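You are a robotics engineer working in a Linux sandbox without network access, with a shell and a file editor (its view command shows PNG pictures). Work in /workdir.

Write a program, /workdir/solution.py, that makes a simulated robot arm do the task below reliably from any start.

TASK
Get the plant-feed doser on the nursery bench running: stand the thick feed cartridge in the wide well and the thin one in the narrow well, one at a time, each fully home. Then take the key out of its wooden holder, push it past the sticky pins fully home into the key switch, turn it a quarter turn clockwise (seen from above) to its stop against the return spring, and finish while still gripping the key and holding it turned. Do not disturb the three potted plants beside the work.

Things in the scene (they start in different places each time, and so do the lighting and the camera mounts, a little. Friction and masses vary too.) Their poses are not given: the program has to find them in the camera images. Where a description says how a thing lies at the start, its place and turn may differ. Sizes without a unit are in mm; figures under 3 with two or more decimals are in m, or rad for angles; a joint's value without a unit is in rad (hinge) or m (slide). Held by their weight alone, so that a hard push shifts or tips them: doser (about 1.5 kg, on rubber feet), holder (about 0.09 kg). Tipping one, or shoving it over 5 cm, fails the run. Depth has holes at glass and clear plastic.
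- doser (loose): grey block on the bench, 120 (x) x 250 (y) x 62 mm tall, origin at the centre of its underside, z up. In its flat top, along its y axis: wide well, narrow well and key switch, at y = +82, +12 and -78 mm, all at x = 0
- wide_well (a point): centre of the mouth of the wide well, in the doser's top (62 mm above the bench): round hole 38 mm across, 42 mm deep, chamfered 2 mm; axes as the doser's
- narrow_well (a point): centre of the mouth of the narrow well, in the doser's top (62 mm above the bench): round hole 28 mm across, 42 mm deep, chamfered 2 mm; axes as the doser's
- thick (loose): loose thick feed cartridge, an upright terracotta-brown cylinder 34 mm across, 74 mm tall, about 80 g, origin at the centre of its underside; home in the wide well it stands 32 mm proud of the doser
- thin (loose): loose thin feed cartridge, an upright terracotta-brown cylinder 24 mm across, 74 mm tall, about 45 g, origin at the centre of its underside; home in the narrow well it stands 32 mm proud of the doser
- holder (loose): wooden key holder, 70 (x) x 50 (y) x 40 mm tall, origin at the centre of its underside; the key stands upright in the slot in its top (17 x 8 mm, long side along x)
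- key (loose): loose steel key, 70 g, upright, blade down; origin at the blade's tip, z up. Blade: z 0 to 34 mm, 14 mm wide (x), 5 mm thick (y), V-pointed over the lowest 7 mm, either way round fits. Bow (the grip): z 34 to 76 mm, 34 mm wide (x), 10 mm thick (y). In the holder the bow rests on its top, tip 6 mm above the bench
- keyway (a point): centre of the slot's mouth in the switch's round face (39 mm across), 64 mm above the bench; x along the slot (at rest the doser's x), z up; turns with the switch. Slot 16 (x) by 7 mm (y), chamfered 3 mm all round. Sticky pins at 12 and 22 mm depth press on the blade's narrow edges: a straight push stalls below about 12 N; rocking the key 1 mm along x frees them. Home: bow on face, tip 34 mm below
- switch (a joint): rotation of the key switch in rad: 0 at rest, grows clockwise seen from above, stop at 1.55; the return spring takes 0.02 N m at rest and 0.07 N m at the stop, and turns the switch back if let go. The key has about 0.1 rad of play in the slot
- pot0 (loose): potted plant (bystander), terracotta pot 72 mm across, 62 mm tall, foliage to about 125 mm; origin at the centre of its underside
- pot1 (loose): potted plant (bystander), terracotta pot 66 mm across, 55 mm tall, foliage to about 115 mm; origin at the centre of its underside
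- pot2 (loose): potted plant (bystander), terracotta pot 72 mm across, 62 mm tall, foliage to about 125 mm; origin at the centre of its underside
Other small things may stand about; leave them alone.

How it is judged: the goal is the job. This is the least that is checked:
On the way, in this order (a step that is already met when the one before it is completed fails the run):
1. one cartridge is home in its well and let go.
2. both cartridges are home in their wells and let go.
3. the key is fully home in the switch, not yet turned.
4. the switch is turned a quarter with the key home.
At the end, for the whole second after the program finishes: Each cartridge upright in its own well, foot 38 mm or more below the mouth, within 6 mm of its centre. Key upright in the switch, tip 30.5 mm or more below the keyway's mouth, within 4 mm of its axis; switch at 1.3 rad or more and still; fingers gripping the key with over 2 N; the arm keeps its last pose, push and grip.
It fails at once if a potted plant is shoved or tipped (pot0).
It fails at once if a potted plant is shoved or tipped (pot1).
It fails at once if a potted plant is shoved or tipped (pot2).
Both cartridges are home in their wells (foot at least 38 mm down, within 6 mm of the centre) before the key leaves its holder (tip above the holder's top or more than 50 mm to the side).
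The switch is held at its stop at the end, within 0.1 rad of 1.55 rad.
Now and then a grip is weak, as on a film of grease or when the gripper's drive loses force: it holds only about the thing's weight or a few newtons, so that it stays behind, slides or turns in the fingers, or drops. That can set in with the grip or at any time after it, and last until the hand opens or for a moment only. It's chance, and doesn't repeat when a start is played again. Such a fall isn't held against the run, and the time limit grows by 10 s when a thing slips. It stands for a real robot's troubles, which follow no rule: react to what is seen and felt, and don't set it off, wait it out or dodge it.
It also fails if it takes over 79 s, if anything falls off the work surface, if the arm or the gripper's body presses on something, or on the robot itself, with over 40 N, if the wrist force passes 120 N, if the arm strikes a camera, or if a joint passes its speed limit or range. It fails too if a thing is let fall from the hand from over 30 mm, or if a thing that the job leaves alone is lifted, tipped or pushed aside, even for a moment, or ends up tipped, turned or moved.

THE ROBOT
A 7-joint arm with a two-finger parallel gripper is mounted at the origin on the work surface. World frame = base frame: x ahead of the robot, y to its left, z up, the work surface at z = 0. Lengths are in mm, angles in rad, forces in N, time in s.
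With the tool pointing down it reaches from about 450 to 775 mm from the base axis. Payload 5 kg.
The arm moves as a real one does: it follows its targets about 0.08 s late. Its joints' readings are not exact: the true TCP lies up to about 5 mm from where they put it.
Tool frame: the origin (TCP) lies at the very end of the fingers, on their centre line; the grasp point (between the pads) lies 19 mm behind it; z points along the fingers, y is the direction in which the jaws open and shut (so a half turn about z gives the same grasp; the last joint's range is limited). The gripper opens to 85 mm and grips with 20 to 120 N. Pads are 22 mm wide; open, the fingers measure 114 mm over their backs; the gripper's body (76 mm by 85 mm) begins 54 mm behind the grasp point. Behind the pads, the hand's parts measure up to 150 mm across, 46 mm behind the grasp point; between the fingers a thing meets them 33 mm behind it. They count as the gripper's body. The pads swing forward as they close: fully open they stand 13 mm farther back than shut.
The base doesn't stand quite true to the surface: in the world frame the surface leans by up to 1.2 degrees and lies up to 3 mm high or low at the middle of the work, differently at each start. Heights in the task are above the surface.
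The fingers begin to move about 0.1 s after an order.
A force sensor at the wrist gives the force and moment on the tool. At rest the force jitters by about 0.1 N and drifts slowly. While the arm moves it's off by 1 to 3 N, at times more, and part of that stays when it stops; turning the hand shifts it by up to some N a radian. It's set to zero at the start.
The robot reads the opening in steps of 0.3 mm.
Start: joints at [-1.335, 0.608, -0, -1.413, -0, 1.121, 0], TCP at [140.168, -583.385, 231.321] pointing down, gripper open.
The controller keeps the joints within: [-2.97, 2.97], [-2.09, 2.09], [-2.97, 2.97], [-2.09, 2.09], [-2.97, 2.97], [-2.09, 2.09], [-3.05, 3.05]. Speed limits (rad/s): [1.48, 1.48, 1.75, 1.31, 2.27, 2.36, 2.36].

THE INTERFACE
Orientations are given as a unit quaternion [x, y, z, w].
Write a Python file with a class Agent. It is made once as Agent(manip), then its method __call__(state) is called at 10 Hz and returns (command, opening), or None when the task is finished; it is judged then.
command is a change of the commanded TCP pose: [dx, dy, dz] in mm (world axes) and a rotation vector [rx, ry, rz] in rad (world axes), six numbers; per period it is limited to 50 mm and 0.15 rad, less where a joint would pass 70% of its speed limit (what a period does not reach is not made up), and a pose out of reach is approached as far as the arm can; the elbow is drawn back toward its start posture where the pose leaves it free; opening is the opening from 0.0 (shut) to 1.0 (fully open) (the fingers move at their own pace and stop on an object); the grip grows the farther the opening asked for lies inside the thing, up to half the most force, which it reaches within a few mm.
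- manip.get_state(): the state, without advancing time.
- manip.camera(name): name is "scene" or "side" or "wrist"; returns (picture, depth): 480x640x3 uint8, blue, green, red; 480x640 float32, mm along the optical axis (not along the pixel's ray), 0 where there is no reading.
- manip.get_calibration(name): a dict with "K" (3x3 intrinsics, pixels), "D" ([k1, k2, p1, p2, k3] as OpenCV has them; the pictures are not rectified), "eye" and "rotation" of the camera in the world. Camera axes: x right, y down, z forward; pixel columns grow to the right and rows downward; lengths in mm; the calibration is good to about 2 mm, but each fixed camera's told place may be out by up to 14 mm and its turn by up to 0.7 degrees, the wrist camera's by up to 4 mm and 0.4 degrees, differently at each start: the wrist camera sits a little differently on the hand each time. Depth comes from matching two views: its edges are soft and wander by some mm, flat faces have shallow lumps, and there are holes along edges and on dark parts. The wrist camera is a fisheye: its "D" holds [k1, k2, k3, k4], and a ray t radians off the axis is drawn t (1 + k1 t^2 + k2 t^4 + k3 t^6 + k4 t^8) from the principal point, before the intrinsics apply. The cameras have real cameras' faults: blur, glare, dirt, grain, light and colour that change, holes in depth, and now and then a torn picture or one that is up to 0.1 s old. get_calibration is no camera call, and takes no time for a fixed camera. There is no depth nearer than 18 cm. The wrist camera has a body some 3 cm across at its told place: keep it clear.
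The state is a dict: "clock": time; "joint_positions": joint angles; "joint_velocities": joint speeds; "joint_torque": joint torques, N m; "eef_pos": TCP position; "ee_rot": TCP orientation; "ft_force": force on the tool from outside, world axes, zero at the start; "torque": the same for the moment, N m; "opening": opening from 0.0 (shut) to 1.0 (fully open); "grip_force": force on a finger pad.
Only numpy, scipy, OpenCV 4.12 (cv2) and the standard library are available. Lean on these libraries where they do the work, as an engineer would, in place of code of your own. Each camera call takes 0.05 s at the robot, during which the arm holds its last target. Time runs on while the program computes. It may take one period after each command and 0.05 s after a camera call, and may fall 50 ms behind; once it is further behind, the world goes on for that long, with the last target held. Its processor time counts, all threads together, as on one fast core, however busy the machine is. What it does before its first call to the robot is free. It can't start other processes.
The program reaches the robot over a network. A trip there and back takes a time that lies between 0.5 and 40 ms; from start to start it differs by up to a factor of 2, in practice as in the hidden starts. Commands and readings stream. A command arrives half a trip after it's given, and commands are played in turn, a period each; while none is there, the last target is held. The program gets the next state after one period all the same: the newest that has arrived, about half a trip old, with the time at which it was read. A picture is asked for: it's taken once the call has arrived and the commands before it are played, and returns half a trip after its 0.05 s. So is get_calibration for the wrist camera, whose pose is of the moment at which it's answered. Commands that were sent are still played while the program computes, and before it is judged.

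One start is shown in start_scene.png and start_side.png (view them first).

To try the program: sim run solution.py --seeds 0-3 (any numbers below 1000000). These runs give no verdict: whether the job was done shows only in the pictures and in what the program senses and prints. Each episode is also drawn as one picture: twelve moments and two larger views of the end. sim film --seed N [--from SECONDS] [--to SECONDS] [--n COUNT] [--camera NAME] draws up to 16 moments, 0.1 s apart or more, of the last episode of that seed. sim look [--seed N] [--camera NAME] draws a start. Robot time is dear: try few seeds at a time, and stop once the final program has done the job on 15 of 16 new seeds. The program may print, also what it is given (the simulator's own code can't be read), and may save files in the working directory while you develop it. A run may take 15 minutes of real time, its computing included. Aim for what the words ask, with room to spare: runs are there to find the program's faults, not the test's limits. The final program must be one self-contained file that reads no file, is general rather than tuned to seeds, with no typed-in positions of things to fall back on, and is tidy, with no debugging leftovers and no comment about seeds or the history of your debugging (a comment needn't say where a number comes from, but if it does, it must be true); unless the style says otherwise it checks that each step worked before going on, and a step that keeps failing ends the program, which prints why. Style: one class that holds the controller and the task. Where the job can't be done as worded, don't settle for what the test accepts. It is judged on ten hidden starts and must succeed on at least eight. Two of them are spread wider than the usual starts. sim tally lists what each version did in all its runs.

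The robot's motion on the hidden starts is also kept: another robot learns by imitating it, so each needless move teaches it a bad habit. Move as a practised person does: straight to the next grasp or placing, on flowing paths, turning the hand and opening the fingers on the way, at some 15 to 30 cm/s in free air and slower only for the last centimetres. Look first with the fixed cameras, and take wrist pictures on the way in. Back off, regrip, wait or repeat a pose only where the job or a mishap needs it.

View /workdir/start_scene.png

View /workdir/start_side.png

```bash
cd /workdir; ls -la; sim --help; sim run --help; sim look --help; sim film --help; python3 -V; nproc
```

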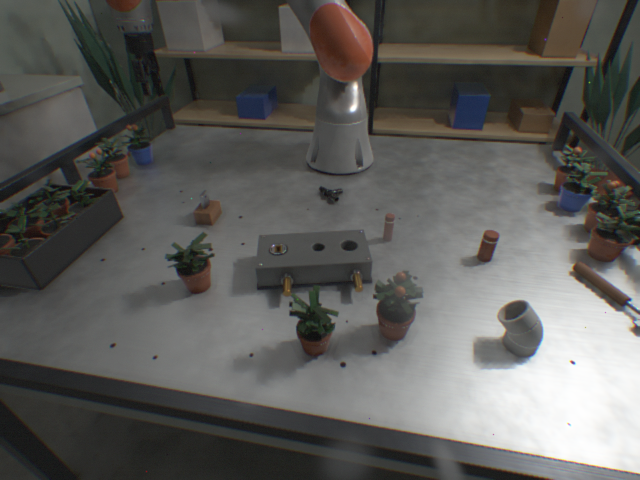

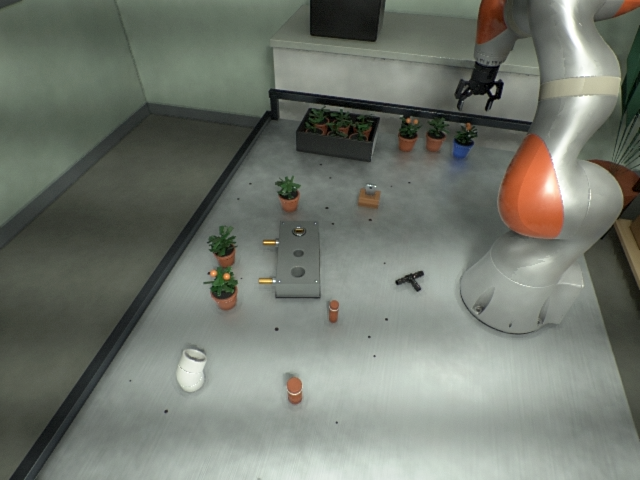

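```text
total 768
drwxr-xr-x  3 agent agent   4096 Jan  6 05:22 .
drwxr-xr-x 23 root  root    4096 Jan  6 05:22 ..
drwxr-xr-x  2 agent agent   4096 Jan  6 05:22 pics
-rw-r--r--  1 agent agent 387812 Jan  1  1970 start_scene.png
-rw-r--r--  1 agent agent 380943 Jan  1  1970 start_side.png
usage: sim [-h] {run,look,film,tally} ...

positional arguments:
  {run,look,film,tally}

options:
  -h, --help            show this help message and exit
usage: sim run [-h] [--seeds SEEDS] [--film] program

positional arguments:
  program

options:
  -h, --help     show this help message and exit
  --seeds SEEDS
  --film
usage: sim look [-h] [--seed SEED] [--camera CAMERA]

options:
  -h, --help       show this help message and exit
  --seed SEED
  --camera CAMERA
usage: sim film [-h] [--seed SEED] [--from START] [--to STOP] [--n N]
                [--camera CAMERA]

options:
  -h, --help       show this help message and exit
  --seed SEED
  --from START
  --to STOP
  --n N
  --camera CAMERA
Python 3.13.15
4
```

```bash
cd /workdir; mkdir -p data; cat > grab.py <<'E'
import numpy as np, pickle, time, os
class Agent:
    def __init__(s, m):
        s.m=m
    def __call__(s, st):
        d={'state':st}
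        for n in ['scene','side','wrist']:
            d[n]=[s.m.camera(n) for _ in range(3)]
            d[n+'_cal']=s.m.get_calibration(n)
        print(st); print(s.m.get_state()['clock'])
        for n in ['scene','side','wrist']: print(d[n+'_cal'])
        pickle.dump(d,open('data/g_%d.pkl'%(time.time()*1000),'wb'))
        return None
E
time sim run grab.py --seeds 0-7; ls data pics; sim tally
```

```text
seed 0: ran (2.01 s)
  peaks (forces smoothed over 0.04 s; joint_speed as a share of its limit): {'wrist_N': 0.03, 'joint_speed': 0.0}
  printed:
    {'clock': 0.0, 'joint_positions': array([-1.33500572e+00,  6.07797114e-01,  1.07410142e-05, -1.41319740e+00,
           -8.08304111e-08,  1.12058595e+00,  1.06952405e-05]), 'joint_velocities': array([-0.00280771, -0.00143127, -0.00272881, -0.00102644,  0.00178184,
            0.00409385,  0.00039964]), 'joint_torque': array([-1.16795464e-01, -5.76821116e+01, -5.03441258e-01,  2.40066951e+01,
           -6.42314112e-01, -2.12062194e-02,  5.73226208e-03]), 'eef_pos': array([ 140.17142281, -583.39013816,  231.32376169]), 'ee_rot': array([ 7.85369339e-01, -6.19027464e-01,  6.65994159e-06,  1.39058842e-06]), 'ft_force': array([0., 0., 0.]), 'torque': array([-0.0031141 , -0.00201431, -0.0046841 ]), 'grip_force': 0.0, 'opening': 0.9982201405152225}
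    0.7
    {'K': array([[367.68,   0.  , 319.5 ],
           [  0.  , 367.68, 239.5 ],
           [  0.  ,   0.  ,   1.  ]]), 'D': array([0., 0., 0., 0., 0.]), 'eye': array([1216.8775444 ,  164.94648334,  602.71157597]), 'rotation': array([ 0.55512608,  0.7096231 , -0.33347738, -0.2776021 ])}
    {'K': array([[393.66,   0.  , 311.07],
           [  0.  , 392.64, 241.75],
           [  0.  ,   0.  ,   1.  ]]), 'D': array([-0.05142,  0.05377, -0.00019,  0.00067, -0.01749]), 'eye': array([373.21948059, 749.38292186, 909.11684345]), 'rotation': array([-0.13710007,  0.9234729 , -0.35560892,  0.04408713])}
    {'K': array([[419.3,   0. , 319.5],
           [  0. , 419. , 239.5],
           [  0. ,   0. ,   1. ]]), 'D': array([-0.012,  0.   ,  0.   ,  0.   ]), 'eye': array([ 150.27233979, -668.80750621,  374.41685134]), 'rotation': array([-0.11607003,  0.97907215,  0.16600082, -0.01972805])}
seed 1: ran (1.93 s)
  peaks (forces smoothed over 0.04 s; joint_speed as a share of its limit): {'wrist_N': 0.03, 'joint_speed': 0.0}
  printed:
    {'clock': 0.0, 'joint_positions': array([-1.33499881e+00,  6.07803245e-01,  1.17806426e-06, -1.41320421e+00,
            1.82628842e-06,  1.12060392e+00, -2.77828635e-06]), 'joint_velocities': array([-0.00258949, -0.00016368,  0.00332863,  0.00226999,  0.0019461 ,
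            0.00141358,  0.00126419]), 'joint_torque': array([ 9.68327529e-01, -5.79533950e+01,  1.35591468e-02,  2.38935278e+01,
           -5.87360940e-01,  4.43624960e-03,  5.75228009e-03]), 'eef_pos': array([ 140.168494  , -583.38118546,  231.31763216]), 'ee_rot': array([ 7.85372960e-01, -6.19022870e-01, -6.63253204e-06, -6.70286018e-06]), 'ft_force': array([0., 0., 0.]), 'torque': array([ 0.00462232, -0.01057565,  0.00312891]), 'grip_force': 0.0, 'opening': 0.9982201405152225}
    0.625
    {'K': array([[367.68,   0.  , 319.5 ],
           [  0.  , 367.68, 239.5 ],
           [  0.  ,   0.  ,   1.  ]]), 'D': array([0., 0., 0., 0., 0.]), 'eye': array([1231.96232049,  153.1686842 ,  541.45011654]), 'rotation': array([ 0.56571273,  0.68944654, -0.34506772, -0.29250784])}
    {'K': array([[393.66,   0.  , 311.07],
           [  0.  , 392.64, 241.75],
           [  0.  ,   0.  ,   1.  ]]), 'D': array([-0.05142,  0.05377, -0.00019,  0.00067, -0.01749]), 'eye': array([387.84912502, 773.95737574, 915.8069229 ]), 'rotation': array([-0.1171293 ,  0.92513768, -0.35860023,  0.0425074 ])}
    {'K': array([[419.3,   0. , 319.5],
           [  0. , 419. , 239.5],
           [  0. ,   0. ,   1. ]]), 'D': array([-0.012,  0.   ,  0.   ,  0.   ]), 'eye': array([ 150.27023507, -668.80792376,  374.41913487]), 'rotation': array([-0.11607004,  0.97907215,  0.16600084, -0.01972807])}
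seed 2: ran (2.06 s)
  peaks (forces smoothed over 0.04 s; joint_speed as a share of its limit): {'wrist_N': 0.02, 'joint_speed': 0.0}
  printed:
    {'clock': 0.0, 'joint_positions': array([-1.33498963e+00,  6.07803635e-01,  5.61333796e-06, -1.41319808e+00,
           -5.48799765e-06,  1.12060920e+00,  1.73795657e-06]), 'joint_velocities': array([ 0.00181959,  0.00058697,  0.00198856, -0.00306426,  0.00172033,
            0.00045284,  0.00030196]), 'joint_torque': array([-3.71554542e-01, -5.76167827e+01, -6.30650734e-01,  2.40305183e+01,
           -6.52000473e-01, -2.57505515e-02, -1.06198698e-03]), 'eef_pos': array([ 140.17467   , -583.38100654,  231.31960453]), 'ee_rot': array([ 7.85376516e-01, -6.19018359e-01, -7.70886787e-06, -4.97102594e-06]), 'ft_force': array([0., 0., 0.]), 'torque': array([ 0.00116411,  0.00607326, -0.00330772]), 'grip_force': 0.0, 'opening': 0.9982201405152225}
    0.7417
    {'K': array([[367.68,   0.  , 319.5 ],
           [  0.  , 367.68, 239.5 ],
           [  0.  ,   0.  ,   1.  ]]), 'D': array([0., 0., 0., 0., 0.]), 'eye': array([1231.36493723,  176.22422769,  580.39080023]), 'rotation': array([ 0.55461023,  0.70847228, -0.34357598, -0.26912834])}
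    {'K': array([[393.66,   0.  , 311.07],
           [  0.  , 392.64, 241.75],
           [  0.  ,   0.  ,   1.  ]]), 'D': array([-0.05142,  0.05377, -0.00019,  0.00067, -0.01749]), 'eye': array([367.87945796, 768.75448838, 945.91719604]), 'rotation': array([-0.13346643,  0.9245033 , -0.35251292,  0.05670097])}
    {'K': array([[419.3,   0. , 319.5],
           [  0. , 419. , 239.5],
           [  0. ,   0. ,   1. ]]), 'D': array([-0.012,  0.   ,  0.   ,  0.   ]), 'eye': array([ 150.26950742, -668.80669637,  374.42072047]), 'rotation': array([-0.11606995,  0.97907214,  0.16600094, -0.01972802])}
seed 3: ran (2.03 s)
  peaks (forces smoothed over 0.04 s; joint_speed as a share of its limit): {'wrist_N': 0.03, 'joint_speed': 0.0}
  printed:
    {'clock': 0.0, 'joint_positions': array([-1.33499621e+00,  6.07802265e-01, -1.04204174e-06, -1.41319905e+00,
            1.11386177e-05,  1.12060010e+00,  3.80214213e-06]), 'joint_velocities': array([ 0.0001831 ,  0.00176594, -0.00050692, -0.00107343, -0.00030777,
           -0.00167645,  0.00019676]), 'joint_torque': array([-1.17619442e+00, -5.80185742e+01, -1.02471595e+00,  2.38527377e+01,
           -6.83538301e-01,  1.07592466e-02,  7.13412007e-03]), 'eef_pos': array([ 140.17209858, -583.38413844,  231.32007949]), 'ee_rot': array([ 7.85369910e-01, -6.19026739e-01, -5.18977085e-07, -6.41491187e-06]), 'ft_force': array([0., 0., 0.]), 'torque': array([-0.00307635, -0.00427668, -0.00653979]), 'grip_force': 0.0, 'opening': 0.9982201405152225}
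    0.725
    {'K': array([[367.68,   0.  , 319.5 ],
           [  0.  , 367.68, 239.5 ],
           [  0.  ,   0.  ,   1.  ]]), 'D': array([0., 0., 0., 0., 0.]), 'eye': array([1223.64415283,  167.25665296,  589.87386346]), 'rotation': array([ 0.56329902,  0.70667752, -0.33750027, -0.26342867])}
    {'K': array([[393.66,   0.  , 311.07],
           [  0.  , 392.64, 241.75],
           [  0.  ,   0.  ,   1.  ]]), 'D': array([-0.05142,  0.05377, -0.00019,  0.00067, -0.01749]), 'eye': array([334.37881404, 785.79156409, 900.21201906]), 'rotation': array([-0.12410341,  0.91564371, -0.37787157,  0.05837823])}
    {'K': array([[419.3,   0. , 319.5],
           [  0. , 419. , 239.5],
           [  0. ,   0. ,   1. ]]), 'D': array([-0.012,  0.   ,  0.   ,  0.   ]), 'eye': array([ 150.27142762, -668.80659558,  374.41848514]), 'rotation': array([-0.11606993,  0.97907216,  0.16600085, -0.01972814])}
seed 4: ran (1.94 s)
  peaks (forces smoothed over 0.04 s; joint_speed as a share of its limit): {'wrist_N': 0.04, 'joint_speed': 0.0}
  printed:
    {'clock': 0.0, 'joint_positions': array([-1.33499723e+00,  6.07803529e-01,  3.87339099e-06, -1.41319356e+00,
            3.36733276e-06,  1.12059973e+00, -1.09317135e-05]), 'joint_velocities': array([-0.00076896, -0.00125912, -0.00137169,  0.00070598,  0.00105645,
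           -0.00042129,  0.00014152]), 'joint_torque': array([ 7.30265408e-01, -5.80884209e+01, -1.13161581e-01,  2.38398881e+01,
           -6.03723128e-01,  1.99431578e-02, -2.58529887e-03]), 'eef_pos': array([ 140.17276813, -583.38659631,  231.32129781]), 'ee_rot': array([ 7.85376451e-01, -6.19018441e-01, -1.21429236e-08, -3.34798092e-06]), 'ft_force': array([0., 0., 0.]), 'torque': array([ 0.01214713, -0.00872457,  0.01304462]), 'grip_force': 0.0, 'opening': 0.9982201405152225}
    0.6333
    {'K': array([[367.68,   0.  , 319.5 ],
           [  0.  , 367.68, 239.5 ],
           [  0.  ,   0.  ,   1.  ]]), 'D': array([0., 0., 0., 0., 0.]), 'eye': array([1238.79956314,  195.33246812,  579.38607526]), 'rotation': array([ 0.55816709,  0.69189206, -0.35916127, -0.28414442])}
    {'K': array([[393.66,   0.  , 311.07],
           [  0.  , 392.64, 241.75],
           [  0.  ,   0.  ,   1.  ]]), 'D': array([-0.05142,  0.05377, -0.00019,  0.00067, -0.01749]), 'eye': array([398.89666618, 746.34006152, 930.88235703]), 'rotation': array([-0.11213   ,  0.92846615, -0.35266012,  0.03175391])}
    {'K': array([[419.3,   0. , 319.5],
           [  0. , 419. , 239.5],
           [  0. ,   0. ,   1. ]]), 'D': array([-0.012,  0.   ,  0.   ,  0.   ]), 'eye': array([ 150.2694672 , -668.80891308,  374.41923342]), 'rotation': array([-0.11606996,  0.97907214,  0.16600092, -0.01972815])}
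seed 5: ran (2.07 s)
  peaks (forces smoothed over 0.04 s; joint_speed as a share of its limit): {'wrist_N': 0.03, 'joint_speed': 0.0}
  printed:
    {'clock': 0.0, 'joint_positions': array([-1.33499571e+00,  6.07796328e-01,  2.03250261e-06, -1.41320929e+00,
            4.56021004e-06,  1.12059118e+00, -1.28591229e-05]), 'joint_velocities': array([-0.00169049, -0.00247975,  0.00101037,  0.00030559,  0.00121503,
           -0.00333884, -0.00186715]), 'joint_torque': array([-1.94118173e-01, -5.74784388e+01, -5.38276746e-01,  2.40764192e+01,
           -6.49874206e-01, -3.78824459e-02,  8.53469965e-03]), 'eef_pos': array([ 140.17203071, -583.3827002 ,  231.3199537 ]), 'ee_rot': array([ 7.85376891e-01, -6.19017883e-01,  3.38604753e-09, -3.35020968e-06]), 'ft_force': array([0., 0., 0.]), 'torque': array([-0.00102657,  0.00274781,  0.00440476]), 'grip_force': 0.0, 'opening': 0.9982201405152225}
    0.7583
    {'K': array([[367.68,   0.  , 319.5 ],
           [  0.  , 367.68, 239.5 ],
           [  0.  ,   0.  ,   1.  ]]), 'D': array([0., 0., 0., 0., 0.]), 'eye': array([1227.02367848,  154.5032206 ,  582.42829053]), 'rotation': array([ 0.54713111,  0.71212169, -0.33773266, -0.28189874])}
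    {'K': array([[393.66,   0.  , 311.07],
           [  0.  , 392.64, 241.75],
           [  0.  ,   0.  ,   1.  ]]), 'D': array([-0.05142,  0.05377, -0.00019,  0.00067, -0.01749]), 'eye': array([351.67153821, 752.88945122, 935.40830807]), 'rotation': array([-0.11742895,  0.92539109, -0.35552319,  0.05886462])}
    {'K': array([[419.3,   0. , 319.5],
           [  0. , 419. , 239.5],
           [  0. ,   0. ,   1. ]]), 'D': array([-0.012,  0.   ,  0.   ,  0.   ]), 'eye': array([ 150.27082774, -668.80619077,  374.41943535]), 'rotation': array([-0.11606989,  0.97907216,  0.16600089, -0.01972806])}
seed 6: ran (2.02 s)
  peaks (forces smoothed over 0.04 s; joint_speed as a share of its limit): {'wrist_N': 0.03, 'joint_speed': 0.0}
  printed:
    {'clock': 0.0, 'joint_positions': array([-1.33500631e+00,  6.07795349e-01,  1.82509342e-06, -1.41320187e+00,
           -7.74778803e-06,  1.12060814e+00, -1.25634387e-06]), 'joint_velocities': array([ 0.00034925, -0.00198905, -0.00106119,  0.00048566,  0.00051242,
           -0.0004268 ,  0.00018663]), 'joint_torque': array([ 7.80232459e-01, -5.78178360e+01, -8.04381562e-02,  2.39461854e+01,
           -6.07927988e-01, -5.93213090e-03,  1.33311311e-03]), 'eef_pos': array([ 140.16217091, -583.38358832,  231.32321119]), 'ee_rot': array([ 7.85371624e-01, -6.19024565e-01, -6.82462010e-06, -1.60157995e-06]), 'ft_force': array([0., 0., 0.]), 'torque': array([0.00534405, 0.00194476, 0.00247861]), 'grip_force': 0.0, 'opening': 0.9982201405152225}
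    0.7083
    {'K': array([[367.68,   0.  , 319.5 ],
           [  0.  , 367.68, 239.5 ],
           [  0.  ,   0.  ,   1.  ]]), 'D': array([0., 0., 0., 0., 0.]), 'eye': array([1228.58362178,  170.5426456 ,  583.6638079 ]), 'rotation': array([ 0.56180937,  0.70013847, -0.34051068, -0.27969417])}
    {'K': array([[393.66,   0.  , 311.07],
           [  0.  , 392.64, 241.75],
           [  0.  ,   0.  ,   1.  ]]), 'D': array([-0.05142,  0.05377, -0.00019,  0.00067, -0.01749]), 'eye': array([382.92264613, 764.31960602, 925.55378859]), 'rotation': array([-0.12690138,  0.92136407, -0.36551229,  0.03721622])}
    {'K': array([[419.3,   0. , 319.5],
           [  0. , 419. , 239.5],
           [  0. ,   0. ,   1. ]]), 'D': array([-0.012,  0.   ,  0.   ,  0.   ]), 'eye': array([ 150.27044949, -668.80751523,  374.41905412]), 'rotation': array([-0.1160699 ,  0.97907216,  0.16600088, -0.01972806])}
seed 7: ran (2.06 s)
  peaks (forces smoothed over 0.04 s; joint_speed as a share of its limit): {'wrist_N': 0.04, 'joint_speed': 0.0}
  printed:
    {'clock': 0.0, 'joint_positions': array([-1.33500389e+00,  6.07803799e-01,  3.48412933e-07, -1.41321184e+00,
            3.40122688e-06,  1.12059356e+00, -1.52167437e-06]), 'joint_velocities': array([ 0.00017652,  0.00035031,  0.00214376, -0.00193224,  0.00084607,
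            0.00031484, -0.0011088 ]), 'joint_torque': array([-7.21937614e-01, -5.75863261e+01, -8.08333703e-01,  2.40490815e+01,
           -6.71451825e-01, -3.54166443e-02,  6.32532503e-03]), 'eef_pos': array([ 140.16535473, -583.38133699,  231.3145506 ]), 'ee_rot': array([ 7.85370578e-01, -6.19025892e-01, -5.49026393e-06, -6.40367976e-06]), 'ft_force': array([0., 0., 0.]), 'torque': array([-0.00652334,  0.00436859,  0.01183478]), 'grip_force': 0.0, 'opening': 0.9982201405152225}
    0.7417
    {'K': array([[367.68,   0.  , 319.5 ],
           [  0.  , 367.68, 239.5 ],
           [  0.  ,   0.  ,   1.  ]]), 'D': array([0., 0., 0., 0., 0.]), 'eye': array([1203.51382829,  151.97764008,  564.09852392]), 'rotation': array([ 0.56532702,  0.6974191 , -0.34338939, -0.27585448])}
    {'K': array([[393.66,   0.  , 311.07],
           [  0.  , 392.64, 241.75],
           [  0.  ,   0.  ,   1.  ]]), 'D': array([-0.05142,  0.05377, -0.00019,  0.00067, -0.01749]), 'eye': array([343.80955651, 744.56208668, 934.70947241]), 'rotation': array([-0.1181163 ,  0.93100457, -0.34006935,  0.06026503])}
    {'K': array([[419.3,   0. , 319.5],
           [  0. , 419. , 239.5],
           [  0. ,   0. ,   1. ]]), 'D': array([-0.012,  0.   ,  0.   ,  0.   ]), 'eye': array([ 150.26779003, -668.80854011,  374.42159353]), 'rotation': array([-0.11607001,  0.97907215,  0.16600086, -0.01972814])}
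8 run
data:
g_1799212964939.pkl
g_1799212964972.pkl
g_1799212965312.pkl
g_1799212965373.pkl
g_1799212972666.pkl
g_1799212972838.pkl
g_1799212973285.pkl
g_1799212973752.pkl

pics:
version 1, grab.py: 8 runs, on seeds 0-7; peak wrist force 0 N, highest fall 0 mm, largest shift of a thing to be left alone 0 mm
The program as it stands hasn't run.

real	0m16.942s
user	0m0.028s
sys	0m0.000s
```

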